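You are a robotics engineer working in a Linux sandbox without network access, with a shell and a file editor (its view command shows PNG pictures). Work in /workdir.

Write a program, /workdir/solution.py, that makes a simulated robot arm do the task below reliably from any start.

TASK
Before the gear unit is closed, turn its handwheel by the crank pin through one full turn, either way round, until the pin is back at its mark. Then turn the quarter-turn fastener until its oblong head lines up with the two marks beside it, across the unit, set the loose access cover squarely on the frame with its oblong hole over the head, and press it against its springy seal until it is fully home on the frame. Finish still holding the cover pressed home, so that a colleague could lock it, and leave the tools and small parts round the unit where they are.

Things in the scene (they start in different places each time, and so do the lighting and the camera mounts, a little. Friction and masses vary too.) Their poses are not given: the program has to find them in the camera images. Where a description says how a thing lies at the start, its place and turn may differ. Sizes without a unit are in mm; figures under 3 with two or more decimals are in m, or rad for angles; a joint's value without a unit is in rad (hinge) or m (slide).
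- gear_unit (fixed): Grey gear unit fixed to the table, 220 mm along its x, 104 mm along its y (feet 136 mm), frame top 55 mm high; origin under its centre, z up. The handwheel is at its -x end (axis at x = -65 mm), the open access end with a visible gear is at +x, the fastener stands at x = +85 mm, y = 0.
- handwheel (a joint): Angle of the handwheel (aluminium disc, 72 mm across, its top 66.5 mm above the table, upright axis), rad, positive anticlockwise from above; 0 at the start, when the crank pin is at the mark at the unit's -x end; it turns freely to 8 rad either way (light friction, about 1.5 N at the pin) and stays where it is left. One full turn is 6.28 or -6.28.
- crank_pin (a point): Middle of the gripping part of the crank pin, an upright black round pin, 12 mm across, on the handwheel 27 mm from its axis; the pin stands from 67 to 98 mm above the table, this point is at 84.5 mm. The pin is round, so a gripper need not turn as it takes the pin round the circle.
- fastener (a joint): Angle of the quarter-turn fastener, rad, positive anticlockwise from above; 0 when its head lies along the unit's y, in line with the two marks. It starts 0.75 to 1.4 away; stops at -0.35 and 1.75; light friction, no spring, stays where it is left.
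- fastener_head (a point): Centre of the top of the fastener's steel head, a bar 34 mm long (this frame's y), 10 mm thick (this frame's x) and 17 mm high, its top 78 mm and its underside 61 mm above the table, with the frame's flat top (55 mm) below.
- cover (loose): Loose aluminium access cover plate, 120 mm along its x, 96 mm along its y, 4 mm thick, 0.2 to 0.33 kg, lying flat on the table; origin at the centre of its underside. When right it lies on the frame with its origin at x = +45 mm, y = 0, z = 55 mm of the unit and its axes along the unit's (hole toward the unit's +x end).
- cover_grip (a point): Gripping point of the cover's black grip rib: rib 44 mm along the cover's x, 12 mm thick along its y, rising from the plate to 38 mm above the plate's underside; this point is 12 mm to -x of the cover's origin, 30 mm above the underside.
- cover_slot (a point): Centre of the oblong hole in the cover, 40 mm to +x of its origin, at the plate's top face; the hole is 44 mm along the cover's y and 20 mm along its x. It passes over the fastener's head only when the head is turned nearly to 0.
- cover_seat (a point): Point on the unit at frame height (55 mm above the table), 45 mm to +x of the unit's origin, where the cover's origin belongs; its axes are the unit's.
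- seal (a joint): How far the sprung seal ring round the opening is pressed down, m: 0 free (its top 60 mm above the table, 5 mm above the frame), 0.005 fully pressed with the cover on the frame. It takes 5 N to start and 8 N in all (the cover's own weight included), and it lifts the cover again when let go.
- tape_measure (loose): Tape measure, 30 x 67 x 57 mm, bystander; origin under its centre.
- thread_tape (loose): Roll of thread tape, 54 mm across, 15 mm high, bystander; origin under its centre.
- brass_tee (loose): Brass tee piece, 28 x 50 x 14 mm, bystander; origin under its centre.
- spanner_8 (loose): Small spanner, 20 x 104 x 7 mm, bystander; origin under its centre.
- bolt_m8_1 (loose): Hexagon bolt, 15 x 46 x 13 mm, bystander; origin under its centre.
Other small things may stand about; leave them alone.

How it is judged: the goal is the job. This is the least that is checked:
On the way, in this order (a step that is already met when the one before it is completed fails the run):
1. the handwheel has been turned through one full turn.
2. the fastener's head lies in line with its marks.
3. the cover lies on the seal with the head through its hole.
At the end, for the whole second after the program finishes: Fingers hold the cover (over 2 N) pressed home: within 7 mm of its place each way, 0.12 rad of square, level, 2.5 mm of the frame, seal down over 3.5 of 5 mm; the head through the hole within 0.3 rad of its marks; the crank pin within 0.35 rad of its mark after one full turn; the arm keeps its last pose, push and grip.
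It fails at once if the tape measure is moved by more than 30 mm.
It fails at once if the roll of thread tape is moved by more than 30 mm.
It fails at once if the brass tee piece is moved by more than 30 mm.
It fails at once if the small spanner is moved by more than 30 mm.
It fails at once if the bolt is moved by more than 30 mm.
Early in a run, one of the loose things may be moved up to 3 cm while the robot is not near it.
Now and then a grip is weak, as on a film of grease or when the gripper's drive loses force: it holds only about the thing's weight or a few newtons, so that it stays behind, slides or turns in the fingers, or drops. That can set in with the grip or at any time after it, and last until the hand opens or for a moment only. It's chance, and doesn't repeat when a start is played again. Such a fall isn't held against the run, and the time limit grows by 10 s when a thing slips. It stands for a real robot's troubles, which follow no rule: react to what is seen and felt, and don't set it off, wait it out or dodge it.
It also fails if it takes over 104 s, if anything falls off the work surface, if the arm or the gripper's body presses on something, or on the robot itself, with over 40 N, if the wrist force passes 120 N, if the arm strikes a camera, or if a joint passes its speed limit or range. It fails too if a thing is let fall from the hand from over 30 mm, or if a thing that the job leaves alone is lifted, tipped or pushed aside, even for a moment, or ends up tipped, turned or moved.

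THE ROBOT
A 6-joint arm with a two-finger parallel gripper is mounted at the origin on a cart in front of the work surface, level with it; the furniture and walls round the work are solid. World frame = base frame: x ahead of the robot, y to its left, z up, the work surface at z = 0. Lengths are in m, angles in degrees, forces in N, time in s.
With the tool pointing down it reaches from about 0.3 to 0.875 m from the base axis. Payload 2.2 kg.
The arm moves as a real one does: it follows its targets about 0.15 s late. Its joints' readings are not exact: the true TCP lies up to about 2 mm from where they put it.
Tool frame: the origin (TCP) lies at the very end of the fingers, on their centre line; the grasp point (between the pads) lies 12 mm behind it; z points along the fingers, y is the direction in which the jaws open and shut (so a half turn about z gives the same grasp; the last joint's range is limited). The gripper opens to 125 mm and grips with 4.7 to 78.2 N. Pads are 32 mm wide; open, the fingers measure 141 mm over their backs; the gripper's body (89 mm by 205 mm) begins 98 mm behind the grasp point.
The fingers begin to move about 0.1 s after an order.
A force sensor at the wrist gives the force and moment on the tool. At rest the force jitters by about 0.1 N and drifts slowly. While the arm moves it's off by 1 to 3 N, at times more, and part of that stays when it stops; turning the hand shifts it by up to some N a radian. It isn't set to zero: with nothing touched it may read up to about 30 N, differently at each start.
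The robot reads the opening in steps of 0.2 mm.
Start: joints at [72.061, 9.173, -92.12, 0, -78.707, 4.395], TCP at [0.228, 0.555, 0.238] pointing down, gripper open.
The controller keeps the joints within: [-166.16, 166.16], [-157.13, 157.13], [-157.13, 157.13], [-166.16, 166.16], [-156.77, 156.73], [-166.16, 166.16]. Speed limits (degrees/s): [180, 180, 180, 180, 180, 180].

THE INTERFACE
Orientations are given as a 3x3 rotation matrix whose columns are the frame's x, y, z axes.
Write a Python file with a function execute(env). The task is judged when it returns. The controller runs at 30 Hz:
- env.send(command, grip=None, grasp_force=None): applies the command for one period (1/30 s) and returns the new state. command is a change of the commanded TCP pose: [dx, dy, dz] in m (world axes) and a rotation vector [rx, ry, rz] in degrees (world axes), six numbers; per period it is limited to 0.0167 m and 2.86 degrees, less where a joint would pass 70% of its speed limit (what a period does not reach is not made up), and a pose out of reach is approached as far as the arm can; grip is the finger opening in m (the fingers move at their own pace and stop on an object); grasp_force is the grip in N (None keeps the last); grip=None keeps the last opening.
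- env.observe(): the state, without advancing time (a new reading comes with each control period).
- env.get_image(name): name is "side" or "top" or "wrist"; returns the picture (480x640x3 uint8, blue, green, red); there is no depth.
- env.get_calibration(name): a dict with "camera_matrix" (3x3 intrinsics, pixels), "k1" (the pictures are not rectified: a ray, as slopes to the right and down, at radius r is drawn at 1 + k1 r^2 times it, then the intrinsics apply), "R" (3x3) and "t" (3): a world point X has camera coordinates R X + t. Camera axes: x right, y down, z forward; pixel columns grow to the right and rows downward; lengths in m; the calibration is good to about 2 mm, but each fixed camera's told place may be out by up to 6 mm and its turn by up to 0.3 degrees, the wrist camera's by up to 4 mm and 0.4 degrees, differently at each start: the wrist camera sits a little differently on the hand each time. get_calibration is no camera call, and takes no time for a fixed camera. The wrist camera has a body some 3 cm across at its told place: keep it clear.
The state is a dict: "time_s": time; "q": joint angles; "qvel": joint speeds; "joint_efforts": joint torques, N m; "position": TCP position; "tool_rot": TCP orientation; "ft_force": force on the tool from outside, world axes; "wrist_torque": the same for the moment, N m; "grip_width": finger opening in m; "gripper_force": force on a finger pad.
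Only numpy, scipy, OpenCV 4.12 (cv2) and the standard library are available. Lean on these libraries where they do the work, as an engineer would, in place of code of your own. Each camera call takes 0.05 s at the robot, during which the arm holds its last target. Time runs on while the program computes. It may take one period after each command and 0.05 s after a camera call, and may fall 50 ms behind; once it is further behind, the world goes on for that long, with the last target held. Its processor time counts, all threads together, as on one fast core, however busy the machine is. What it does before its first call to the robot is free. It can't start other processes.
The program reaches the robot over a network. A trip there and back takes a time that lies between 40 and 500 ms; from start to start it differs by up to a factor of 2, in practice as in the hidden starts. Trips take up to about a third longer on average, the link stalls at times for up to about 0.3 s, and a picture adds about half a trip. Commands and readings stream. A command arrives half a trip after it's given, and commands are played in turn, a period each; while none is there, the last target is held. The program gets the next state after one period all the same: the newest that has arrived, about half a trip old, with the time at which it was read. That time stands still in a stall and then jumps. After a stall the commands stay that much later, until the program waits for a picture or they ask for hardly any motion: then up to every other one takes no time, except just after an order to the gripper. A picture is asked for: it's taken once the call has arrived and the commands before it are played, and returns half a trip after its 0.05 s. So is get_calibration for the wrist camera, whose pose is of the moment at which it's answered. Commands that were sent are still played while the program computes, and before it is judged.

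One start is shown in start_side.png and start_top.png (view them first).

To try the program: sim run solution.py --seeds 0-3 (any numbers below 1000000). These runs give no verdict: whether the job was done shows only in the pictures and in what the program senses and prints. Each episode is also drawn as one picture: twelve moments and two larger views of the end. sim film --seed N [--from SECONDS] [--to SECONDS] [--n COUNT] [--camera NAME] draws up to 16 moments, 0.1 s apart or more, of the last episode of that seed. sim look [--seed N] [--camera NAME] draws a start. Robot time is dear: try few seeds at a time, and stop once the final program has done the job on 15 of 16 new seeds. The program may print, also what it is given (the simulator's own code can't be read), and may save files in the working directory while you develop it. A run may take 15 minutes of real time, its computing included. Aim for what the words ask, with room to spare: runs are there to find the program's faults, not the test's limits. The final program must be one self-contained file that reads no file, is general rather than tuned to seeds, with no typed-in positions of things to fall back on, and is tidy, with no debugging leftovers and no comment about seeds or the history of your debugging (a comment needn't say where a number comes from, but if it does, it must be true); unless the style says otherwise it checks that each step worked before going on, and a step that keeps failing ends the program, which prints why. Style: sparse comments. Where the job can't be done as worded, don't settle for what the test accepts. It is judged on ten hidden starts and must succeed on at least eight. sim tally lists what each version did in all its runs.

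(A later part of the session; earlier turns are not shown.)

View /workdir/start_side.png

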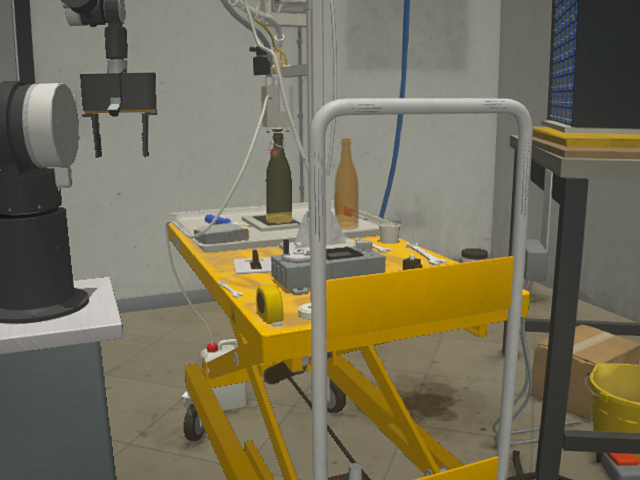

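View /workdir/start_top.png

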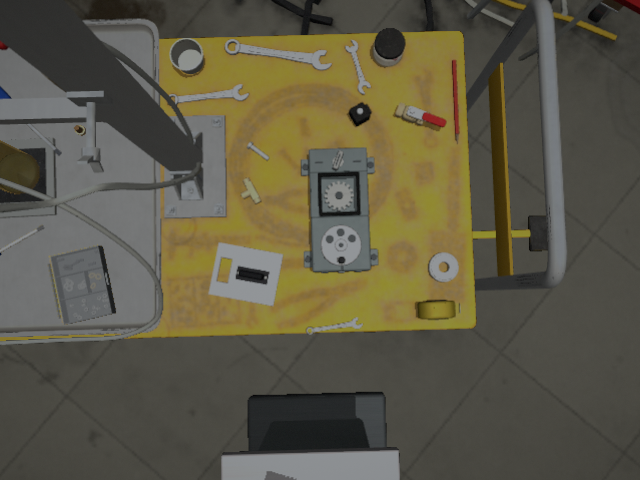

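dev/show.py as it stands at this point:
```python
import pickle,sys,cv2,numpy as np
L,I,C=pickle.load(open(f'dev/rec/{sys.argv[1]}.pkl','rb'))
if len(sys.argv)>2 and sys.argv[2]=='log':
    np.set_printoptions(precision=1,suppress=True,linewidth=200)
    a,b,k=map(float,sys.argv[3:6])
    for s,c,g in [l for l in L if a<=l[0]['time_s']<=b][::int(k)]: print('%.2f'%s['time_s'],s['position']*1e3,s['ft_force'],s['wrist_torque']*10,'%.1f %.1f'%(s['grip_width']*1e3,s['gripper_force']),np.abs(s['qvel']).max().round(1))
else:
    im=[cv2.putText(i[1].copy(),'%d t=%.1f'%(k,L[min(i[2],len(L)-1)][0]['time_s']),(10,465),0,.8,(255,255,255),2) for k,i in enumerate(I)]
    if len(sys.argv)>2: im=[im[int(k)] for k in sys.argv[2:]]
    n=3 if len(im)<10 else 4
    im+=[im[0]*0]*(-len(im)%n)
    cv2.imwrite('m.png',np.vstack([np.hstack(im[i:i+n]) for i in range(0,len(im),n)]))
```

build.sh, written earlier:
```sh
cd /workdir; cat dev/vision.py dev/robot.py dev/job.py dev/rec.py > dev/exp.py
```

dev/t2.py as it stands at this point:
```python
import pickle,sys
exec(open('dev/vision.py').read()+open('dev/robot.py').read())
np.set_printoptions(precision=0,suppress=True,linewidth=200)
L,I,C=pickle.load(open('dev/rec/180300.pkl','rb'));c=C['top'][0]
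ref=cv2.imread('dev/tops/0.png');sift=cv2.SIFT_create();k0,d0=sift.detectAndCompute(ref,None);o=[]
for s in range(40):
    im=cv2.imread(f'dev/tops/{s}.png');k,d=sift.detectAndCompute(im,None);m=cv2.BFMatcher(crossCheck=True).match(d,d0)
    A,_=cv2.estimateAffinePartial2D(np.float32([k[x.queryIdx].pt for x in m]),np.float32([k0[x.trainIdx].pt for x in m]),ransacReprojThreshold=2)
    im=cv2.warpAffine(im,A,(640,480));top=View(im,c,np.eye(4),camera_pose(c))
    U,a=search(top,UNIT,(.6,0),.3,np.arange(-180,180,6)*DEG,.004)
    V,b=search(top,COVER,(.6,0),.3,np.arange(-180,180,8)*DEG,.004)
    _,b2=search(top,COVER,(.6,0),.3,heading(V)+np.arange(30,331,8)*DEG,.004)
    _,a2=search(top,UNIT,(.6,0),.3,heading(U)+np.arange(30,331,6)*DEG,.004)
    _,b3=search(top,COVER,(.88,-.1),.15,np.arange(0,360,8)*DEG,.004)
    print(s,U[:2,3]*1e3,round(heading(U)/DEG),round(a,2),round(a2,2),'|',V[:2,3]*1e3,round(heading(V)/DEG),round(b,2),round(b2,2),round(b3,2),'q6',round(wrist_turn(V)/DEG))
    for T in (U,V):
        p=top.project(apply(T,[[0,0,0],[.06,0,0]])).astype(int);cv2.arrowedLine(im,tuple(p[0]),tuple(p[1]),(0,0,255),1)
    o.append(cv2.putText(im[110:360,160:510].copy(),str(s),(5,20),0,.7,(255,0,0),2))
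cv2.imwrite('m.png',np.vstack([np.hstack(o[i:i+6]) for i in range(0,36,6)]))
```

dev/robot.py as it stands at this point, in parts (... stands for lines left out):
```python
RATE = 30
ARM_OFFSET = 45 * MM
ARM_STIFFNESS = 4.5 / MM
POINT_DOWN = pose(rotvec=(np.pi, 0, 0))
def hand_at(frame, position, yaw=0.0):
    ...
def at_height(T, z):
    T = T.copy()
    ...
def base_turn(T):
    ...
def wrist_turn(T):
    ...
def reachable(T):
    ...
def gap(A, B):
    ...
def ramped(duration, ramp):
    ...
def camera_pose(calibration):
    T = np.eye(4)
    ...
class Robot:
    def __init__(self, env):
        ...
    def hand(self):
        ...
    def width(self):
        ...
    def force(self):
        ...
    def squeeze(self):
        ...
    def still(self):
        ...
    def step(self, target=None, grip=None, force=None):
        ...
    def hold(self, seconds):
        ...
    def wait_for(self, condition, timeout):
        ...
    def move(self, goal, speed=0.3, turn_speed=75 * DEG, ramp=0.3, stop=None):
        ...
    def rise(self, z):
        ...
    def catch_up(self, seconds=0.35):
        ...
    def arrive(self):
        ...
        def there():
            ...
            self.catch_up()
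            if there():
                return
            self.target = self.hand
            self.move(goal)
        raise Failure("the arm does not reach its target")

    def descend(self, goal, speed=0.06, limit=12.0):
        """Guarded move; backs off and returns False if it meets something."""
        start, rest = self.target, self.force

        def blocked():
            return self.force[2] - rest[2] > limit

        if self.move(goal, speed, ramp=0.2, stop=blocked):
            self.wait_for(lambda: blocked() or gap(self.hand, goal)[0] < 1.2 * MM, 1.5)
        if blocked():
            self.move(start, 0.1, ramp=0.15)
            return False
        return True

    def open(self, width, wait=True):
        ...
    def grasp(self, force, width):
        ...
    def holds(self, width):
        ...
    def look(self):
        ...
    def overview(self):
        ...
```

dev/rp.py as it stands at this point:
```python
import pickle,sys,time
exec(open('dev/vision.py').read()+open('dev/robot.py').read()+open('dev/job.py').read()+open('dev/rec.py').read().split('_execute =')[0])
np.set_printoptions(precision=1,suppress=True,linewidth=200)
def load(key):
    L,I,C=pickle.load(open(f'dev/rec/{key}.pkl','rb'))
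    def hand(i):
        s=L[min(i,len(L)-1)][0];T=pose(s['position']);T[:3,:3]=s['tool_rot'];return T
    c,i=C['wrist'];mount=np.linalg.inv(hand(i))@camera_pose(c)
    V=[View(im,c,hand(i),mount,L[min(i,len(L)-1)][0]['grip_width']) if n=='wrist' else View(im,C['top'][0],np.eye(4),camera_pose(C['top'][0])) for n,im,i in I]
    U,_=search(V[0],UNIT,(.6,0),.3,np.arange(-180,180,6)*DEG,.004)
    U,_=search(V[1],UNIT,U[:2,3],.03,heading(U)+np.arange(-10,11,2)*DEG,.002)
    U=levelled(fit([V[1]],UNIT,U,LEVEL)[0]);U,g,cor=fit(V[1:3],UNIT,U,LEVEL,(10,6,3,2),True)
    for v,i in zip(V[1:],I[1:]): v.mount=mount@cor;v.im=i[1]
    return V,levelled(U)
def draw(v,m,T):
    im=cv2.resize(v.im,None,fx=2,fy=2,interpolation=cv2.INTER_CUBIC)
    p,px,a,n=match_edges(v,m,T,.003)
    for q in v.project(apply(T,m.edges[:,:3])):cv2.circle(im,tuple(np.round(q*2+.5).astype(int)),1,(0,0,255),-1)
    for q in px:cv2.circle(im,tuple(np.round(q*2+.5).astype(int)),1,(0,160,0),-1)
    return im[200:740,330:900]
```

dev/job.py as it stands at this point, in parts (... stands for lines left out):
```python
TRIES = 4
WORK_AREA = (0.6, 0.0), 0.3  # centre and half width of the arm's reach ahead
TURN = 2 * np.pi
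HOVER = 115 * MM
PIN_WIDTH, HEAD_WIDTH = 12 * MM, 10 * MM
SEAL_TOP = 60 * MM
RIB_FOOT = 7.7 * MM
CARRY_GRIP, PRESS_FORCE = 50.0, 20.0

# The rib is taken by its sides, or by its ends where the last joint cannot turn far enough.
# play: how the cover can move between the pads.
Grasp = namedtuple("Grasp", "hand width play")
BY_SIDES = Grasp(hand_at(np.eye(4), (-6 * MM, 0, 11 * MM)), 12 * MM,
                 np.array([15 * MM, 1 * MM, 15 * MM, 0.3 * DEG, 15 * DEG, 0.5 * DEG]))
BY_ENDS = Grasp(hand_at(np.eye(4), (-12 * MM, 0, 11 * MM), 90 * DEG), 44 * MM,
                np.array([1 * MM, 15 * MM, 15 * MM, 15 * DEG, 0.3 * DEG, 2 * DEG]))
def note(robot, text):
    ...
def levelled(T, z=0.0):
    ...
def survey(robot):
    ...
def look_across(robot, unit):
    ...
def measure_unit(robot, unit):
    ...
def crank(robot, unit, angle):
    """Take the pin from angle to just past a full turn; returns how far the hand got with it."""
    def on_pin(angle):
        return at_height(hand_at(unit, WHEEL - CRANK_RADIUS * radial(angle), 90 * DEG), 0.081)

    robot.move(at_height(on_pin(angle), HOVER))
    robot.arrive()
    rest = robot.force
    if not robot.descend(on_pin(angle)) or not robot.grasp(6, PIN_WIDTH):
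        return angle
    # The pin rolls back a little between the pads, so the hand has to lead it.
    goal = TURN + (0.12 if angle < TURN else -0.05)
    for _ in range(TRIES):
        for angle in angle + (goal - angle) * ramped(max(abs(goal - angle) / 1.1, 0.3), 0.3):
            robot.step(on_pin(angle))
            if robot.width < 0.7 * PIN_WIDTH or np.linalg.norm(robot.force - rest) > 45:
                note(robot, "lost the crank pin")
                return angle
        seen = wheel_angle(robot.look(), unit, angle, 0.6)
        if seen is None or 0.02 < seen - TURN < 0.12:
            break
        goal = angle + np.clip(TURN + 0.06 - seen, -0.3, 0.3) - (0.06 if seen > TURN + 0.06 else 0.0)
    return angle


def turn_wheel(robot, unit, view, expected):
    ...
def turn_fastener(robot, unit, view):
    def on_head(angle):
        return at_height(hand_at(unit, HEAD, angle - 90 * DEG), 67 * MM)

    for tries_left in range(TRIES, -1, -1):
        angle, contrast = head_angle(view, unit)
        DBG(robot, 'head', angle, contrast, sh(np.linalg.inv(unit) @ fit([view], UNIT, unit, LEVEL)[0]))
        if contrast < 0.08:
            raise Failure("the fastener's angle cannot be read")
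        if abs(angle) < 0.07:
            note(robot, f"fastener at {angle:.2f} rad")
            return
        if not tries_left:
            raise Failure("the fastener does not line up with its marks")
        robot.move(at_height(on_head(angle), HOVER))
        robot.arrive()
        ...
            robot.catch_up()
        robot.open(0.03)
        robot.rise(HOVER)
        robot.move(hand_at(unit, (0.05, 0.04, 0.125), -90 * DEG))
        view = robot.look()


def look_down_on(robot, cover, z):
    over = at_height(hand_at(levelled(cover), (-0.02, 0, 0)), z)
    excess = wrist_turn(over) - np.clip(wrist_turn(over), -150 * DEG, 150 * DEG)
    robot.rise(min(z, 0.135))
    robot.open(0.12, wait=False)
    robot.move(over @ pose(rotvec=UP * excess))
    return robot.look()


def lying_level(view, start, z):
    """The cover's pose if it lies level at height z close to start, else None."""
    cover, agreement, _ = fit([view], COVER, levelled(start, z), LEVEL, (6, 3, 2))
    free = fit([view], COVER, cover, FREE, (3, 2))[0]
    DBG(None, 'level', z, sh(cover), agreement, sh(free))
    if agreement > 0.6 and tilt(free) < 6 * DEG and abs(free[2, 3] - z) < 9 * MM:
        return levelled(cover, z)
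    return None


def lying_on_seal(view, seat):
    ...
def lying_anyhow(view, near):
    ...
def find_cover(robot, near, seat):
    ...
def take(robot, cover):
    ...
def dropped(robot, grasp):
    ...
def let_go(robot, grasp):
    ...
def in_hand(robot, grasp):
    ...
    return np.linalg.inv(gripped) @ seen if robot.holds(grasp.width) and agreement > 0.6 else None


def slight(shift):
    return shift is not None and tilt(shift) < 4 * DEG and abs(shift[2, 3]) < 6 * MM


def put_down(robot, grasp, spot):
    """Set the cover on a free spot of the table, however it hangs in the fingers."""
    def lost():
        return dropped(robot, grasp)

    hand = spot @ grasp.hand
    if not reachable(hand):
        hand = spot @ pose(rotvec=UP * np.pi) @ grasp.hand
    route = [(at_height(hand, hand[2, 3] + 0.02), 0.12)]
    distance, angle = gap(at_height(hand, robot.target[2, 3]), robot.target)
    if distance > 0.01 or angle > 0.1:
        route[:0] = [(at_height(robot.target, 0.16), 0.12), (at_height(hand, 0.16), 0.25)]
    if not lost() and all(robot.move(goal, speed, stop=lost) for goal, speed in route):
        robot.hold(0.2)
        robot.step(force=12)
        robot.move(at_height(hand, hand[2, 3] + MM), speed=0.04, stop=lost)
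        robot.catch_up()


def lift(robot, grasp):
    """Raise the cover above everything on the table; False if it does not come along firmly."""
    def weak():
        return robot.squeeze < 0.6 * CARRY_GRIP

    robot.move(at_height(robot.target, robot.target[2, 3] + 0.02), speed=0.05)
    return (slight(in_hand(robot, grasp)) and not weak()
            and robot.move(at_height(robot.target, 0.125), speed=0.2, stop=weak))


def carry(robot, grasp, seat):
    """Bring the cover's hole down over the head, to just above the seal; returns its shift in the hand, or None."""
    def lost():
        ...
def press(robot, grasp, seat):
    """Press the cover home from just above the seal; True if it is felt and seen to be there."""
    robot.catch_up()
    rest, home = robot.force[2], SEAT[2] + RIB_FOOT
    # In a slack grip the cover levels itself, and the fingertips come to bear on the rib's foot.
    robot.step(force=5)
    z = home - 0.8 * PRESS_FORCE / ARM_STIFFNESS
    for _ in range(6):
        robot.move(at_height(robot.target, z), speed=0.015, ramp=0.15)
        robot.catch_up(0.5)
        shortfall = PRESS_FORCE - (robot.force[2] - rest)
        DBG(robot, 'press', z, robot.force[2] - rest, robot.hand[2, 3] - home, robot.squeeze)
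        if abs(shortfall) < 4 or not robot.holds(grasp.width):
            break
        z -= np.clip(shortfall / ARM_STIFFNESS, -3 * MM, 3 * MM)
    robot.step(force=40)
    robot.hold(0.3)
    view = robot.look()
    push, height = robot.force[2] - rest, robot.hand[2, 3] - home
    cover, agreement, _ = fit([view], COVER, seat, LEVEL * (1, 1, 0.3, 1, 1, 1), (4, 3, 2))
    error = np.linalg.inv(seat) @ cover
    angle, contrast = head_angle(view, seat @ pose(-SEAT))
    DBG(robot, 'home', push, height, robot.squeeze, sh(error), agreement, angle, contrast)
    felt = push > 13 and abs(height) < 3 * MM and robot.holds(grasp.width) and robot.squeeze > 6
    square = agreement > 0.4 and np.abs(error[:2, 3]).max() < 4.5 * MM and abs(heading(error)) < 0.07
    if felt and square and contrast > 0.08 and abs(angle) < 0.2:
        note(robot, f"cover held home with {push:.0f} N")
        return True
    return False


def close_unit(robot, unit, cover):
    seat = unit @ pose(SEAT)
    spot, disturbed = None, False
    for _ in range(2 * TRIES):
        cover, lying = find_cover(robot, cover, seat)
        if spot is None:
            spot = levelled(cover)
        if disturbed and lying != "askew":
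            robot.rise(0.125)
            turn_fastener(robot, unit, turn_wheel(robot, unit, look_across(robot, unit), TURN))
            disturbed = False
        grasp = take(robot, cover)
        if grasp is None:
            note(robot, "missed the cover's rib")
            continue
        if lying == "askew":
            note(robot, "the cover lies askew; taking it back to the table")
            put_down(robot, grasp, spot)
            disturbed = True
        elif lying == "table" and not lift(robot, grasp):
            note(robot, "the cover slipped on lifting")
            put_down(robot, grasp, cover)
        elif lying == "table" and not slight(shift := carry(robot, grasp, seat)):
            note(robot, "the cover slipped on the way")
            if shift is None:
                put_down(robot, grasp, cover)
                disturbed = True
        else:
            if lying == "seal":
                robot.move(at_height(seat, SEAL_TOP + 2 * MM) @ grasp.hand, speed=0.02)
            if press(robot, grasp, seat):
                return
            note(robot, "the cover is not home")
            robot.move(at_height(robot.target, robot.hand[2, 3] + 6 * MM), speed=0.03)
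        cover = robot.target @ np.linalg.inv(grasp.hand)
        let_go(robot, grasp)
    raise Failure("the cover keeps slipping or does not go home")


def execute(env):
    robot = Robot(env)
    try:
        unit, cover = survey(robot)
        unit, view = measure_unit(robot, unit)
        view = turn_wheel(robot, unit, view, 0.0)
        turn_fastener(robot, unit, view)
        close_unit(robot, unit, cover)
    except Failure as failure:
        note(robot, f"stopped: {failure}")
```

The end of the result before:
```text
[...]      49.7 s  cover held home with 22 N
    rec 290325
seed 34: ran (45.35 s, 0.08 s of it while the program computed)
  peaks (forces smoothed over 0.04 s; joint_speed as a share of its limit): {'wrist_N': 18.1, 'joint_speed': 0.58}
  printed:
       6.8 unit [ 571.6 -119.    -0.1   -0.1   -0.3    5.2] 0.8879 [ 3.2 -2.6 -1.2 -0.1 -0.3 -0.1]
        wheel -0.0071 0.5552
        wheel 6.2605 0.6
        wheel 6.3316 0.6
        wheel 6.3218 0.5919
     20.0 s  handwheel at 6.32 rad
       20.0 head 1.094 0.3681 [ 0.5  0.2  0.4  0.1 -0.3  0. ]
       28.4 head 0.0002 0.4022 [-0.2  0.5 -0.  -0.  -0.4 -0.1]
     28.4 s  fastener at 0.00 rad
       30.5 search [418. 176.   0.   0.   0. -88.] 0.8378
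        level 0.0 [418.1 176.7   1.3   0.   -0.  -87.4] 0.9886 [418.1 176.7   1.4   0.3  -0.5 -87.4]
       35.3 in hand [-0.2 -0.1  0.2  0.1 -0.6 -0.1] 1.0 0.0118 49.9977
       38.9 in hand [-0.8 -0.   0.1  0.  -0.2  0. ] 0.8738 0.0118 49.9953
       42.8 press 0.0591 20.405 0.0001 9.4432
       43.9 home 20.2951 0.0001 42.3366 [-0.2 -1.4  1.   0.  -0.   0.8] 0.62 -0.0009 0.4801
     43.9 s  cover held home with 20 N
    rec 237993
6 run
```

```bash
cd /workdir; python3 dev/show.py 326688 0 7 8 9 10 11;python3 dev/show.py 326688 log 31.5 38.6 4; sim film --seed 11 --from 31 --to 38 --n 12 --camera side
```

View /workdir/m.png

```text
31.52 [443.1 204.5 115.1] [-3.3  5.5 -4.6] [-0.8 -0.4 -0.7] 120.0 0.0 1.1
31.83 [443.7 204.9 115. ] [-3.2  5.6 -4.6] [-0.8 -0.2 -0.6] 120.0 0.0 0.1
31.97 [443.8 205.1 115. ] [-2.9  5.2 -4.7] [-1.  -0.3 -0.6] 114.1 0.0 0.8
32.10 [442.8 207.7 115. ] [-3.3  5.2 -4.4] [-1.2 -0.5 -0.7] 81.2 0.0 4.7
32.23 [440.  215.9 115. ] [-4.2  4.2 -3.9] [-1.2 -0.4 -0.7] 45.9 0.0 10.2
32.37 [436.  227.4 115.1] [-3.2  5.4 -4.5] [-0.3 -0.1 -0.6] 38.4 0.0 9.2
32.50 [433.3 234.6 115. ] [-3.9  6.2 -5.2] [-0.2 -0.  -0.6] 38.0 0.0 3.9
32.63 [433.4 237.  114. ] [-3.4  5.2 -4.3] [-0.8  0.2 -0.6] 38.0 0.0 4.8
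32.77 [435.4 238.4 104.9] [-3.4  6.2 -3.6] [-0.6 -0.5 -0.6] 38.0 0.0 14.4
32.90 [433.4 237.   81.8] [-2.7  6.  -5.7] [-0.8 -0.3 -0.7] 38.0 0.0 19.3
33.03 [431.9 236.   61.1] [-4.3  5.1 -6.3] [-0.6 -0.4 -0.6] 38.0 0.0 12.7
33.17 [432.  236.   52.5] [-3.3  5.5 -5.3] [-0.8 -0.2 -0.7] 38.0 0.0 3.8
33.30 [433.3 236.9  52.1] [-3.3  5.6 -4.8] [-0.6 -0.5 -0.8] 38.0 0.0 0.7
33.43 [433.4 237.   51.7] [-3.5  5.4 -4.4] [-0.7 -0.1 -0.6] 38.0 0.0 1.3
33.57 [433.5 237.   48.4] [-3.7  5.1 -3.9] [-0.6 -0.3 -0.7] 38.0 0.0 4.7
33.70 [432.8 236.6  41.1] [-3.9  5.7 -5.6] [-0.8 -0.3 -0.8] 38.0 0.0 6.3
33.83 [432.5 236.6  33.4] [-3.6  5.5 -4.6] [-0.9 -0.3 -0.7] 38.0 0.0 6.7
33.97 [432.5 236.7  25.8] [-3.3  6.1 -4.6] [-0.7 -0.3 -0.7] 38.0 0.0 6.9
34.10 [432.5 236.7  18.3] [-3.4  4.8 -4.8] [-0.6 -0.4 -0.7] 38.0 0.0 6.2
34.23 [432.1 236.4  12.7] [-3.9  5.1 -5.1] [-0.7 -0.2 -0.6] 38.0 0.0 2.8
34.37 [432.5 236.6  11.3] [-3.5  5.5 -4.6] [-0.7 -0.4 -0.7] 38.0 0.0 0.8
34.50 [432.7 236.8  11.3] [-3.6  5.9 -4.6] [-0.7 -0.4 -0.7] 33.5 0.0 0.1
34.63 [432.9 237.4  11.3] [-3.4  6.2 -5.2] [ 0.1 -1.2 -1.7] 11.8 50.0 0.9
34.77 [432.9 237.4  11.3] [-3.8  6.7 -4.1] [ 2.1  0.3 -1.3] 11.8 50.0 0.3
34.90 [432.8 237.4  11.3] [-3.8  6.7 -3.7] [ 1.7  0.4 -1.3] 11.8 50.0 0.2
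35.03 [432.8 237.4  11.3] [-4.   6.8 -2.6] [ 2.2  0.4 -1.4] 11.8 50.0 0.1
35.17 [432.8 237.4  11.3] [-3.9  6.9 -2.3] [ 2.3  0.5 -1.4] 11.8 50.0 0.4
35.30 [432.9 237.4  11.3] [  3.    9.1 -24.6] [  7.  -15.   -1.2] 11.8 50.0 1.8
35.43 [432.9 237.5  11.4] [ 16.   13.5 -67.3] [ 14.7 -43.4  -1. ] 11.8 50.1 2.4
35.57 [432.2 237.5  12. ] [ 23.5  17.8 -98.4] [ 23.8 -64.6  -1. ] 11.8 50.0 3.2
35.70 [429.4 237.7  14.5] [ 19.2  21.1 -98.2] [ 31.9 -57.6  -0.2] 11.8 50.1 1.9
35.83 [428.5 237.8  15.4] [  19.3   22.2 -100.4] [ 34.9 -55.3  -0. ] 11.8 50.1 0.4
35.97 [428.5 237.7  15.5] [  19.8   22.3 -101.8] [ 34.9 -56.3  -0.1] 11.8 50.1 0.3
36.28 [428.5 237.7  15.5] [  19.7   22.3 -101.9] [ 35.  -57.1  -0.1] 11.8 50.1 0.3
36.42 [428.5 237.7  15.5] [  20.9   22.7 -105.6] [ 36.  -59.6  -0. ] 11.8 50.1 0.6
36.55 [425.1 238.   19.3] [  15.1   27.4 -102.3] [ 48.3 -46.    0.5] 11.8 49.9 9.2
36.68 [419.6 238.2  30.9] [   7.5   28.9 -101. ] [ 59.4 -28.5  -0.2] 11.4 49.8 19.1
36.82 [428.7 233.1  68.7] [ 1.3 -2.   0.5] [-5.  -4.3 -0.5] 1.8 0.0 21.6
36.95 [431.9 236.1  93.9] [-3.4  4.7 -3.9] [-1.6 -0.8 -0.7] 0.4 0.0 10.7
37.08 [430.7 235.6 102.9] [-3.2  4.9 -5.8] [-1.3 -0.6 -0.7] 0.4 0.0 10.7
37.22 [430.5 235.8 117. ] [-3.4  4.5 -4.2] [-1.  -0.2 -0.7] 0.4 0.0 13.5
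37.35 [433.2 237.6 133. ] [-2.6  5.5 -2.8] [-0.4 -0.5 -0.6] 0.4 0.0 7.4
37.48 [432.7 237.  136.7] [-3.3  5.8 -4.7] [-0.6 -0.1 -0.7] 11.6 0.0 1.9
37.62 [434.1 236.5 137.1] [-2.9  6.  -4.5] [-0.4 -0.4 -0.6] 46.1 0.0 3.0
37.75 [438.  235.9 136.4] [-3.7  4.9 -4.6] [-0.7 -0.2 -0.6] 82.7 0.0 5.4
37.88 [442.7 235.4 135.3] [-3.1  5.8 -4.9] [-0.6 -0.5 -0.7] 115.0 0.0 3.9
38.02 [445.5 235.3 134.9] [-3.7  5.5 -4.7] [-0.7 -0.6 -0.7] 119.8 0.0 1.2
38.15 [446.1 235.5 134.9] [-3.4  5.5 -4.7] [-0.7 -0.3 -0.6] 120.0 0.0 0.2
38.47 [446.4 235.7 135.1] [-3.6  5.5 -4.7] [-0.7 -0.3 -0.7] 120.0 0.0 0.1
38.60 [446.4 235.7 135.1] [-3.5  5.7 -4.8] [-0.6 -0.3 -0.8] 120.0 0.0 0.2
picture: /workdir/pics/part_0_11.png
```

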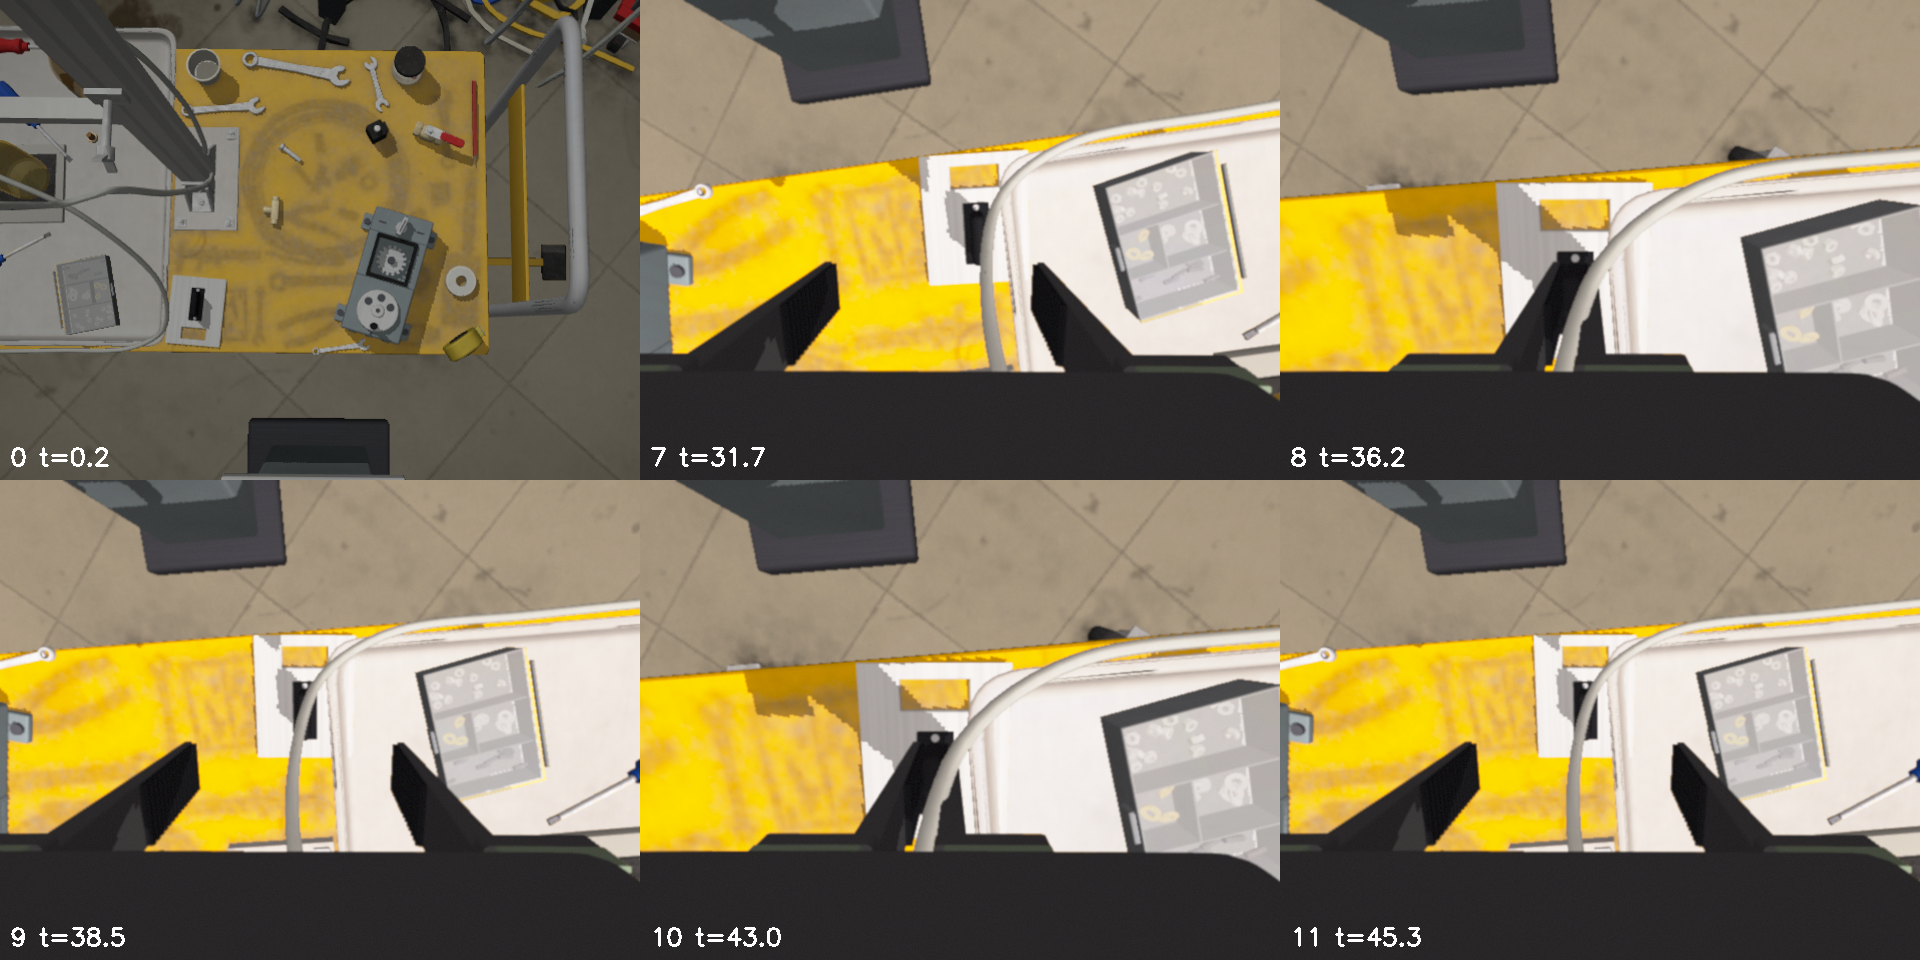

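```bash
cd /workdir; python3 - <<'E'
s=open('dev/robot.py').read()
a=s.index("    def descend(");b=s.index("    def open(")
s=s[:a]+'''    def feel_to(self, goal, speed=0.06, limit=12.0):
        """Guarded move; backs off and returns False if it meets something."""
        start, rest = self.target, self.force
        way = goal[:3, 3] - start[:3, 3]

        def blocked():
            return (rest - self.force) @ way > limit * np.linalg.norm(way)

        if self.move(goal, speed, ramp=0.2, stop=blocked):
            self.wait_for(lambda: blocked() or gap(self.hand, goal)[0] < 1.2 * MM, 1.5)
        if blocked():
            self.move(start, 0.1, ramp=0.15)
            self.catch_up()
            return False
        return True

'''+s[b:]
open('dev/robot.py','w').write(s)
s=open('dev/job.py').read()
s=s.replace("robot.descend(","robot.feel_to(").replace("CARRY_GRIP, PRESS_FORCE = 50.0","CARRY_GRIP, PRESS_FORCE = 38.0")
s=s.replace('''def lift(robot, grasp):''','''def raise_free(robot, grasp, cover, origin):
    """Raise the cover a little, first sliding it towards origin if it is caught; returns where it rose from."""
    way = np.append(origin[:2, 3] - cover[:2, 3], 0)
    distance = np.linalg.norm(way)
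    slide = distance + 3 * MM
    for _ in range(TRIES):
        if robot.feel_to(at_height(robot.target, robot.target[2, 3] + 0.02), speed=0.018):
            return cover
        note(robot, "the cover is caught under something; sliding it out")
        cover = pose(way / distance * slide) @ cover
        if not robot.feel_to(cover @ grasp.hand, speed=0.02, limit=45):
            break
        slide = 8 * MM
    raise Failure("the cover is stuck")


def lift(robot, grasp):''')
s=s.replace("    robot.move(at_height(robot.target, robot.target[2, 3] + 0.02), speed=0.05)\n","")
s=s.replace("agreement > 0.4 and np","agreement > 0.3 and np")
s=s.replace('''    spot, disturbed = None, False
''','''    spot, disturbed = cover, False
''').replace('''        if spot is None:
            spot = levelled(cover)
''','').replace('''        if lying == "askew":
            note(''','''        if lying == "table":
            spot = raise_free(robot, grasp, cover, spot)
        if lying == "askew":
            note(''').replace("put_down(robot, grasp, cover)","put_down(robot, grasp, spot)")
s=s.replace('''        unit, cover = survey(robot)
        unit, view = measure_unit(robot, unit)
''','''        rough_unit, cover = survey(robot)
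        unit, view = measure_unit(robot, rough_unit)
        # The top camera misplaces both by about the same amount.
        cover = pose(unit[:3, 3] - rough_unit[:3, 3]) @ cover
''')
open('dev/job.py','w').write(s)
E
sh dev/build.sh; sim run dev/exp.py --seeds 11,33 | grep -v drawn
```

```text
seed 11: ran (39.59 s, 0.07 s of it while the program computed)
  peaks (forces smoothed over 0.04 s; joint_speed as a share of its limit): {'wrist_N': 55.02, 'joint_speed': 0.43}
  printed:
       6.3 unit [ 498.7 -126.    -0.5    0.    -0.3  -16.4] 0.8183 [ 1.1 -3.6 -2.8 -0.2 -0.6 -0.1]
        wheel -0.0097 0.5299
        wheel 6.2138 0.6
        wheel 6.3218 0.6
        wheel 6.3206 0.6
     18.9 s  handwheel at 6.32 rad
       18.9 head 1.367 0.3843 [ 0.4 -0.4 -0.2 -0.2 -0.3  0.1]
       27.0 head 0.0009 0.3713 [ 0.5  0.4 -0.6 -0.1 -0.4 -0. ]
     27.0 s  fastener at 0.00 rad
       31.7 search [426.7 236.    0.    0.    0.  176. ] 0.7252
        level 0.0 [426.6 237.2   1.1  -0.1   0.1 175.5] 0.7485 [426.6 237.1   0.2  -2.2   1.9 175.4]
     36.1 s  the cover is caught under something; sliding it out
     38.2 s  stopped: the cover is stuck
    rec 326688
seed 33: stopped at 104.01 s: out of time (104.01 s, 0.08 s of it while the program computed)
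  peaks (forces smoothed over 0.04 s; joint_speed as a share of its limit): {'wrist_N': 22.78, 'joint_speed': 0.43}
  printed:
       6.4 unit [585.3 -62.4  -0.2  -0.1  -0.3  -8.8] 0.8681 [ 0.9  2.6 -0.1 -0.3 -0.1 -0. ]
        wheel -0.0059 0.5149
        wheel 6.1803 0.5148
        wheel 6.3217 0.5162
        wheel 6.3312 0.5348
     19.5 s  handwheel at 6.33 rad
       19.5 head 0.8796 0.2957 [ 0.5  0.   0.1 -0.  -0.3 -0. ]
       27.7 head -0.0039 0.2828 [ 0.5  0.7 -0.6  0.  -0.5 -0.1]
     27.7 s  fastener at -0.00 rad
       31.3 search [473.3 195.6   0.    0.    0.  104. ] 0.623
        level 0.0 [472.5 197.9   2.1  -0.1   0.1 103.2] 0.8352 [472.4 198.    1.4  -1.8   2.2 103.2]
     35.9 s  the cover is caught under something; sliding it out
       40.7 in hand [ 0.4  0.1  1.2 -0.   3.1 -0.3] 0.5047 0.0118 37.9983
     40.7 s  the cover slipped on lifting
       45.6 search [473.5 178.6   0.    0.    0.  103.2] 0.8194
        level 0.0 [473.6 178.2   0.5  -0.1   0.1 102.8] 0.9261 [473.6 178.2   0.   -0.4   1.3 102.8]
       51.0 in hand [ 0.9  0.1  0.2  0.   1.  -0.2] 0.5185 0.0118 37.9773
     51.0 s  the cover slipped on lifting
       55.9 search [473.6 178.2   0.    0.    0.  102.8] 0.8209
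        level 0.0 [473.4 177.9   0.5  -0.1   0.1 102.3] 0.9375 [473.4 177.9   0.   -0.2   1.7 102.3]
       61.3 in hand [ 0.8  0.1  0.2  0.   0.6 -0.2] 0.537 0.0118 37.9735
     61.3 s  the cover slipped on lifting
       66.2 search [473.4 177.9   0.    0.    0.  102.3] 0.8238
        level 0.0 [473.2 177.5   0.5  -0.1   0.1 101.9] 0.9489 [473.2 177.6   0.   -0.2   1.7 101.9]
       71.6 in hand [ 0.8  0.1  0.2 -0.   0.6 -0.2] 0.5421 0.0118 37.9771
     71.6 s  the cover slipped on lifting
       76.5 search [473.2 177.5   0.    0.    0.  101.9] 0.8258
        level 0.0 [473.  177.2   0.6  -0.    0.1 101.5] 0.9602 [473.  177.2   0.2  -0.    1.5 101.4]
       81.9 in hand [ 0.9  0.1  0.2 -0.   0.4 -0.2] 0.5648 0.0118 37.9774
     81.9 s  the cover slipped on lifting
       86.8 search [473.  177.2   0.    0.    0.  101.5] 0.8284
        level 0.0 [472.7 176.9   0.6  -0.    0.1 101.1] 0.9943 [472.8 176.9   0.3  -0.    1.4 101.1]
       92.2 in hand [ 0.8  0.1  0.  -0.   0.6 -0.1] 0.5234 0.0118 37.9812
     92.2 s  the cover slipped on lifting
       97.1 search [472.7 176.9   0.    0.    0.  101.1] 0.8295
        level 0.0 [472.5 176.6   0.8  -0.    0.1 100.7] 1.0 [472.5 176.6   0.4  -0.    1.3 100.7]
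       102.4 in hand [ 0.7  0.1  0.1 -0.   0.4 -0.2] 0.486 0.0118 37.9796
    102.4 s  the cover slipped on lifting
    rec 117581
2 run
```

```bash
cd /workdir; python3 dev/show.py 326688 log 34.8 38.6 2; python3 dev/show.py 117581 log 34.8 40.6 5;  python3 dev/show.py 117581 0 7 8 9 10 11
```

View /workdir/m.png

```text
34.81 [432.9 237.4  11.3] [-3.9  6.6 -3.8] [ 2.2  0.7 -0.6] 11.8 38.0 0.5
34.88 [432.9 237.4  11.3] [-4.   6.5 -3.3] [ 2.1  0.7 -0.7] 11.8 38.0 0.3
34.94 [432.9 237.4  11.3] [-4.   6.5 -3.1] [ 2.   0.9 -0.8] 11.8 38.0 0.2
35.01 [433.  237.4  11.3] [-3.7  6.6 -2.3] [ 2.3  0.8 -0.8] 11.8 38.0 0.2
35.08 [433.  237.4  11.3] [-3.9  6.7 -2. ] [ 2.4  0.8 -0.8] 11.8 38.0 0.2
35.14 [432.9 237.4  11.3] [-3.8  6.8 -2.1] [ 2.5  0.8 -0.8] 11.8 38.0 0.3
35.21 [432.9 237.4  11.3] [-3.8  6.9 -2.6] [ 2.4  0.8 -0.8] 11.8 38.0 0.4
35.27 [432.9 237.4  11.3] [-1.5  7.5 -9.3] [ 4.  -4.3 -0.8] 11.8 38.0 0.6
35.34 [432.9 237.4  11.3] [  1.8   8.5 -20.5] [  6.1 -12.1  -0.6] 11.8 38.0 0.8
35.41 [432.9 237.4  11.3] [  4.9   9.9 -31.3] [  8.6 -19.3  -0.6] 11.8 38.0 1.4
35.48 [432.9 237.4  11.4] [  7.7  10.7 -39.2] [ 10.2 -24.9  -0.5] 11.8 38.0 0.7
35.54 [433.  237.4  11.4] [  9.4  11.3 -43.3] [ 11.2 -28.   -0.6] 11.8 38.0 0.6
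35.61 [432.9 237.4  11.4] [  9.4  11.5 -42.3] [ 11.7 -27.7  -0.6] 11.8 38.0 0.2
35.67 [432.9 237.4  11.3] [  7.3  11.1 -33.5] [ 10.9 -23.6  -0.7] 11.8 38.0 1.7
35.74 [432.9 237.4  11.3] [  3.6   9.7 -19.5] [  8.9 -15.2  -0.9] 11.8 38.0 1.2
35.81 [432.9 237.4  11.3] [  1.2   9.2 -10.5] [  8.1 -10.   -1. ] 11.8 38.0 0.5
35.88 [432.9 237.4  11.3] [ 0.1  9.  -7.2] [ 7.5 -7.8 -0.9] 11.8 38.0 0.4
35.94 [432.9 237.4  11.3] [-0.3  9.  -6.3] [ 7.3 -7.3 -0.8] 11.8 38.0 0.2
36.11 [432.9 237.4  11.3] [-0.8  8.6 -4.1] [ 7.2 -6.1 -0.8] 11.8 38.0 0.3
36.17 [432.9 237.4  11.3] [-0.9  8.5 -3.1] [ 7.2 -5.6 -0.9] 11.8 38.0 0.2
36.24 [432.9 237.4  11.3] [-1.4  8.6 -2.6] [ 7.4 -4.5 -1. ] 11.8 38.0 0.4
36.31 [432.9 237.4  11.3] [-1.9  8.7 -1.9] [ 7.4 -3.7 -1.1] 11.8 38.0 0.2
36.38 [433.  237.4  11.3] [-1.8  9.  -1.9] [ 8.2 -4.3 -1.1] 11.8 38.0 0.2
36.44 [433.  237.4  11.3] [-2.3  9.8 -2.1] [10.2 -3.3 -1.7] 11.8 38.0 1.4
36.51 [432.9 237.4  11.3] [-4.6 13.6 -1.6] [18.1  1.5 -1.8] 11.8 38.0 1.9
36.58 [432.9 237.4  11.3] [-6.4 16.6 -0.8] [24.9  5.9 -1.4] 11.8 38.0 2.5
36.64 [432.9 237.4  11.2] [-8.  19.5 -0.1] [30.5  9.3 -1.3] 11.8 38.0 2.5
36.71 [432.9 237.4  11.3] [-9.5 22.2 -1.5] [36.7 12.  -0.7] 11.8 38.1 2.5
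36.77 [433.  237.4  11.3] [-10.3  25.3  -2.5] [43.6 14.3 -0.3] 11.8 38.1 2.5
36.84 [433.  237.4  11.3] [-11.3  28.4  -3.2] [50.9 16.5 -0. ] 11.8 38.2 2.6
36.91 [432.9 237.3  11.3] [-12.   31.4  -4.7] [58.3 17.9  0.3] 12.0 38.2 2.0
36.98 [432.9 237.4  11.3] [-13.3  35.   -4.6] [65.6 21.1  0.4] 12.0 38.3 2.4
37.04 [432.9 237.4  11.2] [-14.3  37.7  -5. ] [72.9 24.3  0.9] 12.0 38.4 2.6
37.11 [432.9 237.4  11.2] [-15.4  40.4  -4.9] [80.3 27.1  1.3] 12.0 38.4 2.4
37.17 [432.9 237.4  11.2] [-16.7  43.3  -4.9] [87.4 30.1  1.4] 12.0 38.4 2.4
37.24 [432.9 237.4  11.2] [-17.7  46.2  -5.7] [94.7 33.   1.8] 12.0 38.4 2.4
37.31 [433.  237.4  11.2] [-18.9  49.2  -5.6] [101.8  35.9   2.1] 12.0 38.5 2.4
37.38 [432.9 237.4  11.2] [-19.9  51.8  -7.4] [108.7  38.5   2.3] 12.2 38.4 2.3
37.44 [432.9 237.4  11.2] [-21.1  55.1  -6. ] [116.6  41.4   2.6] 12.2 38.5 2.7
37.51 [433.  237.4  11.2] [-22.2  57.6  -7.2] [123.   43.6   3.2] 12.2 38.5 1.5
37.58 [432.9 237.4  11.2] [-22.   57.2  -6.9] [121.8  43.    3.2] 12.2 38.5 0.2
37.64 [432.9 237.4  11.2] [-19.2  53.   -7. ] [111.2  37.3   3.4] 12.2 38.4 5.4
37.71 [432.9 237.4  11.2] [-14.8  42.8  -5.9] [86.8 26.3  2.5] 12.0 38.2 8.7
37.77 [432.9 237.4  11.2] [-11.   30.   -3.3] [57.1 17.9  1. ] 12.0 38.0 9.4
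37.84 [432.9 237.4  11.2] [-6.2 20.1 -2.6] [34.   7.7 -0.6] 11.8 37.8 7.3
37.91 [432.9 237.4  11.2] [-3.9 13.7 -0.2] [21.8  2.1 -1.3] 11.8 37.9 3.9
37.98 [432.9 237.4  11.2] [-2.8 11.3 -1.2] [17.   0.  -1.2] 11.8 37.9 1.5
38.04 [432.9 237.4  11.2] [-2.7 10.7 -1.2] [15.6 -0.6 -0.8] 11.8 38.0 0.5
38.20 [432.9 237.4  11.2] [-2.8 10.8 -1.2] [16.6 -0.1 -0.3] 11.8 38.0 0.2
34.83 [474.4 192.4  11.2] [ 1.1 -0.   7.6] [ 1.5 -1.4 -0.1] 11.8 38.0 0.1
34.99 [474.4 192.4  11.2] [1.4 0.4 6.1] [ 1.8 -2.6 -0.1] 11.8 38.0 0.6
35.16 [474.1 192.9  12.4] [ 5.4  4.4 -6.3] [  5.6 -11.4  -2.1] 11.8 38.0 1.7
35.33 [473.9 193.7  14.9] [ 5.8  7.6 -7.2] [ 11.9 -11.2  -1.9] 12.0 38.0 1.4
35.49 [474.  193.8  15. ] [ 4.5  5.5 -1.6] [11.2 -8.  -1.5] 11.8 38.0 1.7
35.66 [474.1 193.2  13.6] [ 0.4  0.6 17.4] [10.   2.2  0.1] 11.8 38.0 1.2
35.94 [474.2 193.   13.1] [-0.3 -0.2 18.6] [8.9 4.  0.2] 11.8 38.0 0.1
36.11 [474.2 193.   13.2] [-0.1 -0.  18.4] [8.9 4.1 0.3] 11.8 38.0 0.1
36.27 [474.2 193.   13.1] [-0.3  0.5 18.2] [ 9.9  4.7 -0.4] 11.8 38.0 1.3
36.44 [474.4 192.8  12.7] [-1.5  7.3 15.4] [26.7  8.1  0.8] 11.8 38.0 3.4
36.61 [474.6 192.6  12.4] [-1.7 14.4 11.4] [43.9  9.8  2.1] 11.8 38.1 2.2
36.77 [475.  192.3  12.1] [-1.9 21.2  7.4] [59.6 10.3  4.3] 11.8 38.1 2.6
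36.94 [476.  181.6  12.5] [ 0.1 -0.6 16.2] [11.5  2.5 -0. ] 11.8 38.0 2.2
37.11 [475.9 178.4  12.5] [ 0.   2.3 14.4] [13.3  1.9 -0.3] 11.8 38.0 1.9
37.27 [476.  176.2  12.5] [-0.1  2.  14.7] [13.9  2.1 -0.2] 11.8 38.0 0.7
37.44 [476.  175.8  12.5] [-0.2  2.4 14.7] [14.4  2.2 -0.2] 11.8 38.0 0.1
37.61 [476.  175.8  12.5] [-0.   2.4 14.6] [14.4  2.  -0.4] 11.8 38.0 0.1
37.77 [476.  175.8  12.5] [-0.2  2.5 14.6] [14.4  2.1 -0.2] 11.8 38.0 0.1
37.95 [476.  175.8  12.5] [-0.2  2.4 14.6] [14.4  2.1 -0.3] 11.8 38.0 0.1
38.11 [476.  175.8  12.5] [-0.   2.5 14.6] [14.3  2.  -0.3] 11.8 38.0 0.1
38.27 [476.  175.8  12.5] [-0.3  2.4 14.6] [14.3  2.1 -0.4] 11.8 38.0 0.1
38.44 [476.  175.8  12.5] [-0.2  2.3 14.7] [14.4  2.2 -0.3] 11.8 38.0 0.1
38.61 [476.  175.8  12.5] [-0.4  2.4 14.6] [14.4  2.1 -0.4] 11.8 38.0 0.2
38.77 [476.  175.8  12.5] [-0.3  2.5 14.6] [14.4  2.  -0.4] 11.8 38.0 0.1
38.95 [475.9 175.4  12.7] [ 0.6  1.  10.9] [ 8.3 -0.7 -0.5] 11.8 38.0 0.7
39.11 [473.5 172.9  13.3] [ 0.4 -0.4  5.3] [-0.3 -0.6 -0.1] 11.8 38.0 3.2
39.27 [473.4 172.2  15.9] [ 0.5 -0.6  5.7] [-0. -1. -0.] 11.8 38.0 2.0
39.44 [472.9 171.8  18.6] [ 0.  -1.1  5.4] [-0.4 -0.1 -0. ] 11.8 38.0 1.8
39.61 [474.3 172.5  22.5] [ 0.1 -0.4  4.5] [-0.2 -0.7  0. ] 11.8 38.0 2.1
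39.78 [474.6 172.6  25.8] [ 0.  -1.   5.6] [-0.2 -0.3 -0. ] 11.8 38.0 2.1
39.94 [474.8 172.6  28.7] [ 0.2 -1.1  5. ] [-0.3 -0.3 -0.1] 11.8 38.0 1.9
40.11 [475.  172.7  30.7] [-0.  -0.7  5.4] [-0.3 -0.5 -0.1] 11.8 38.0 0.7
40.28 [474.8 172.6  30.9] [-0.1 -1.   5. ] [-0.5 -0.4 -0.1] 11.8 38.0 0.1
40.44 [474.8 172.6  30.9] [ 0.3 -0.8  5.2] [-0.4 -0.4 -0.1] 11.8 38.0 0.1
```

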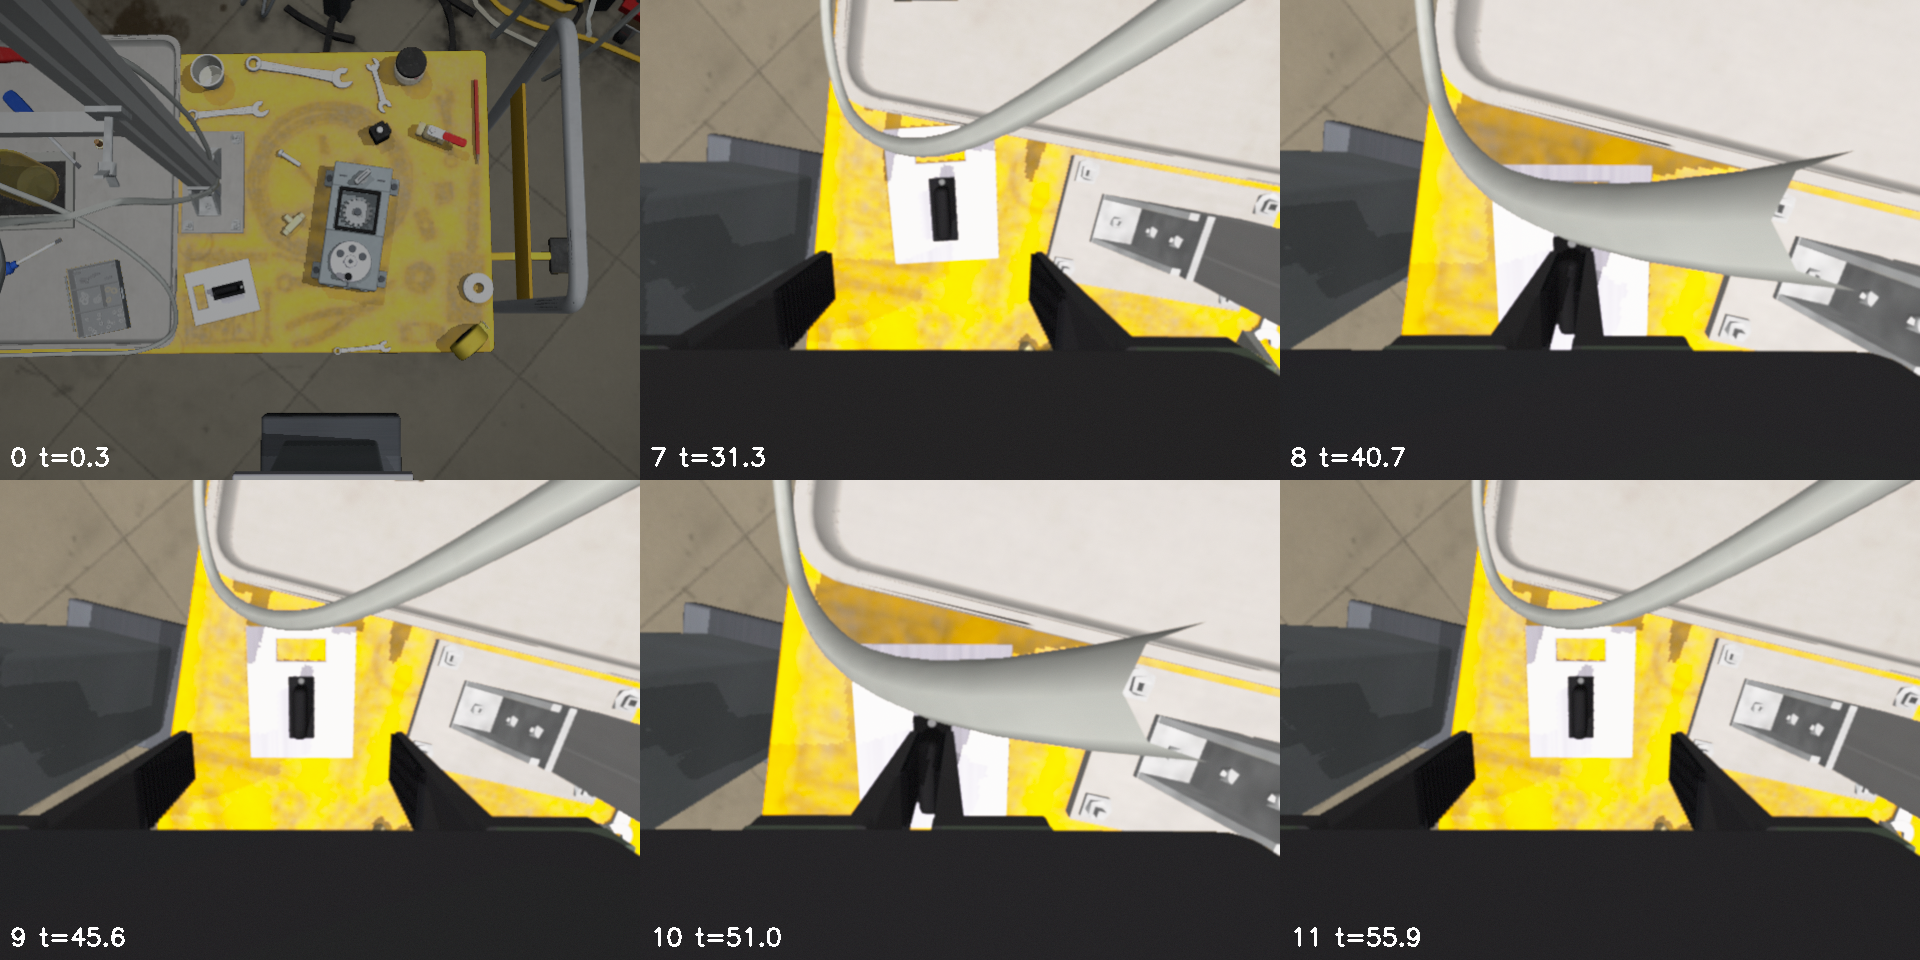

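```bash
cd /workdir; python3 - <<'E'
s=open('dev/job.py').read()
a=s.index("def look_down_on");b=s.index("def lying_level")
s=s[:a]+'''def look_down_on(robot, cover, z):
    """The camera is kept to the right, away from the cables that hang over the left of the table."""
    robot.rise(min(z, 0.135))
    robot.open(0.12, wait=False)
    robot.move(hand_at(np.eye(4), (cover[0, 3], cover[1, 3] + 0.025, z), -90 * DEG))
    return robot.look()


'''+s[b:]
open('dev/job.py','w').write(s)
E
sh dev/build.sh; cat dev/vision.py dev/robot.py dev/job.py > dev/pull.py; cat >> dev/pull.py <<'E'

def execute(env):
    r=Robot(env);ru,c0=survey(r);U,v=measure_unit(r,ru);c0=pose(U[:3,3]-ru[:3,3])@c0
    r.hold(3)
    c,l=find_cover(r,c0,U@pose(SEAT));g=take(r,c);print(sh(c0),sh(c),l)
    r.step(force=70);r.catch_up();rest=r.force;p0=r.hand[:3,3].copy();H=r.target
    way=np.append(c0[:2,3]-c[:2,3],0);way/=np.linalg.norm(way)
    def rep(t): print(t,(r.hand[:3,3]-p0)*1e3,round(heading(r.hand)/DEG,1),r.force-rest,r.width)
    for d in (.015,.025,.03,.035,.04,.044):
        r.move(pose(way*d)@H,speed=.02);r.catch_up();rep(d)
        if np.linalg.norm(r.hand[:3,3]-p0)>.01: return
        if np.linalg.norm(r.force-rest)>88: break
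    H2=r.target
    for a in (4,-4,8,-8,8,-8,0):
        r.move(H2@pose(rotvec=UP*a*DEG),turn_speed=20*DEG);r.catch_up();rep(a)
        if np.linalg.norm(r.hand[:3,3]-p0)>.01: return
E
cat dev/rec.py >> dev/pull.py; sim run dev/pull.py --seeds 11
```

```text
seed 11: ran (36.26 s, 0.08 s of it while the program computed)
  peaks (forces smoothed over 0.04 s; joint_speed as a share of its limit): {'wrist_N': 98.63, 'joint_speed': 0.54}
  printed:
       6.3 unit [ 498.8 -125.9   -0.5    0.    -0.3  -16.4] 0.8168 [ 1.3 -3.6 -2.8 -0.2 -0.6 -0.1]
       12.4 search [426.8 238.1   0.    0.    0.  176. ] 0.7647
        level 0.0 [426.3 238.2   1.   -0.1  -0.  175.7] 0.7727 [426.1 238.3   1.3  -3.9  -2.  175.4]
    [434.8 210.1   0.    0.    0.  172. ] [426.3 238.2   0.    0.    0.  175.7] table
    0.015 [ 0.05  0.03 -0.01] 175.6 [-14.35  34.43   0.93] 0.011819999999999999
    0.025 [ 0.07  0.05 -0.08] 175.5 [-23.57  57.26  -1.17] 0.012017
    0.03 [ 0.05  0.09 -0.15] 175.4 [-27.69  68.49  -2.62] 0.012214
    0.035 [ 0.05  0.12 -0.19] 175.4 [-31.88  80.23  -4.33] 0.012411
    0.04 [ 0.01  0.11 -0.26] 175.3 [-36.12  91.51  -5.95] 0.012411
    4 [-0.18  0.07 -0.18] 172.4 [-37.49  91.14  -4.02] 0.013198999999999999
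    -4 [ 0.27  0.08 -0.4 ] 177.8 [-33.81  90.67  -7.27] 0.013002
    8 [-0.59  0.07 -0.16] 168.6 [-39.82  91.7   -2.23] 0.014775
    -8 [ 0.8   0.05 -0.41] -178.5 [-32.42  89.95  -9.89] 0.014381
    8 [-0.65  0.04 -0.2 ] 168.5 [-40.12  92.44  -1.1 ] 0.014775
    -8 [ 0.72  0.04 -0.45] -178.5 [-31.87  89.65  -9.21] 0.014381
    0 [ 0.09  0.11 -0.36] 175.3 [-37.63  91.46  -5.43] 0.012608
    rec 326688
seed 11 drawn, picture: /workdir/pics/film_24_11.png
1 run
```

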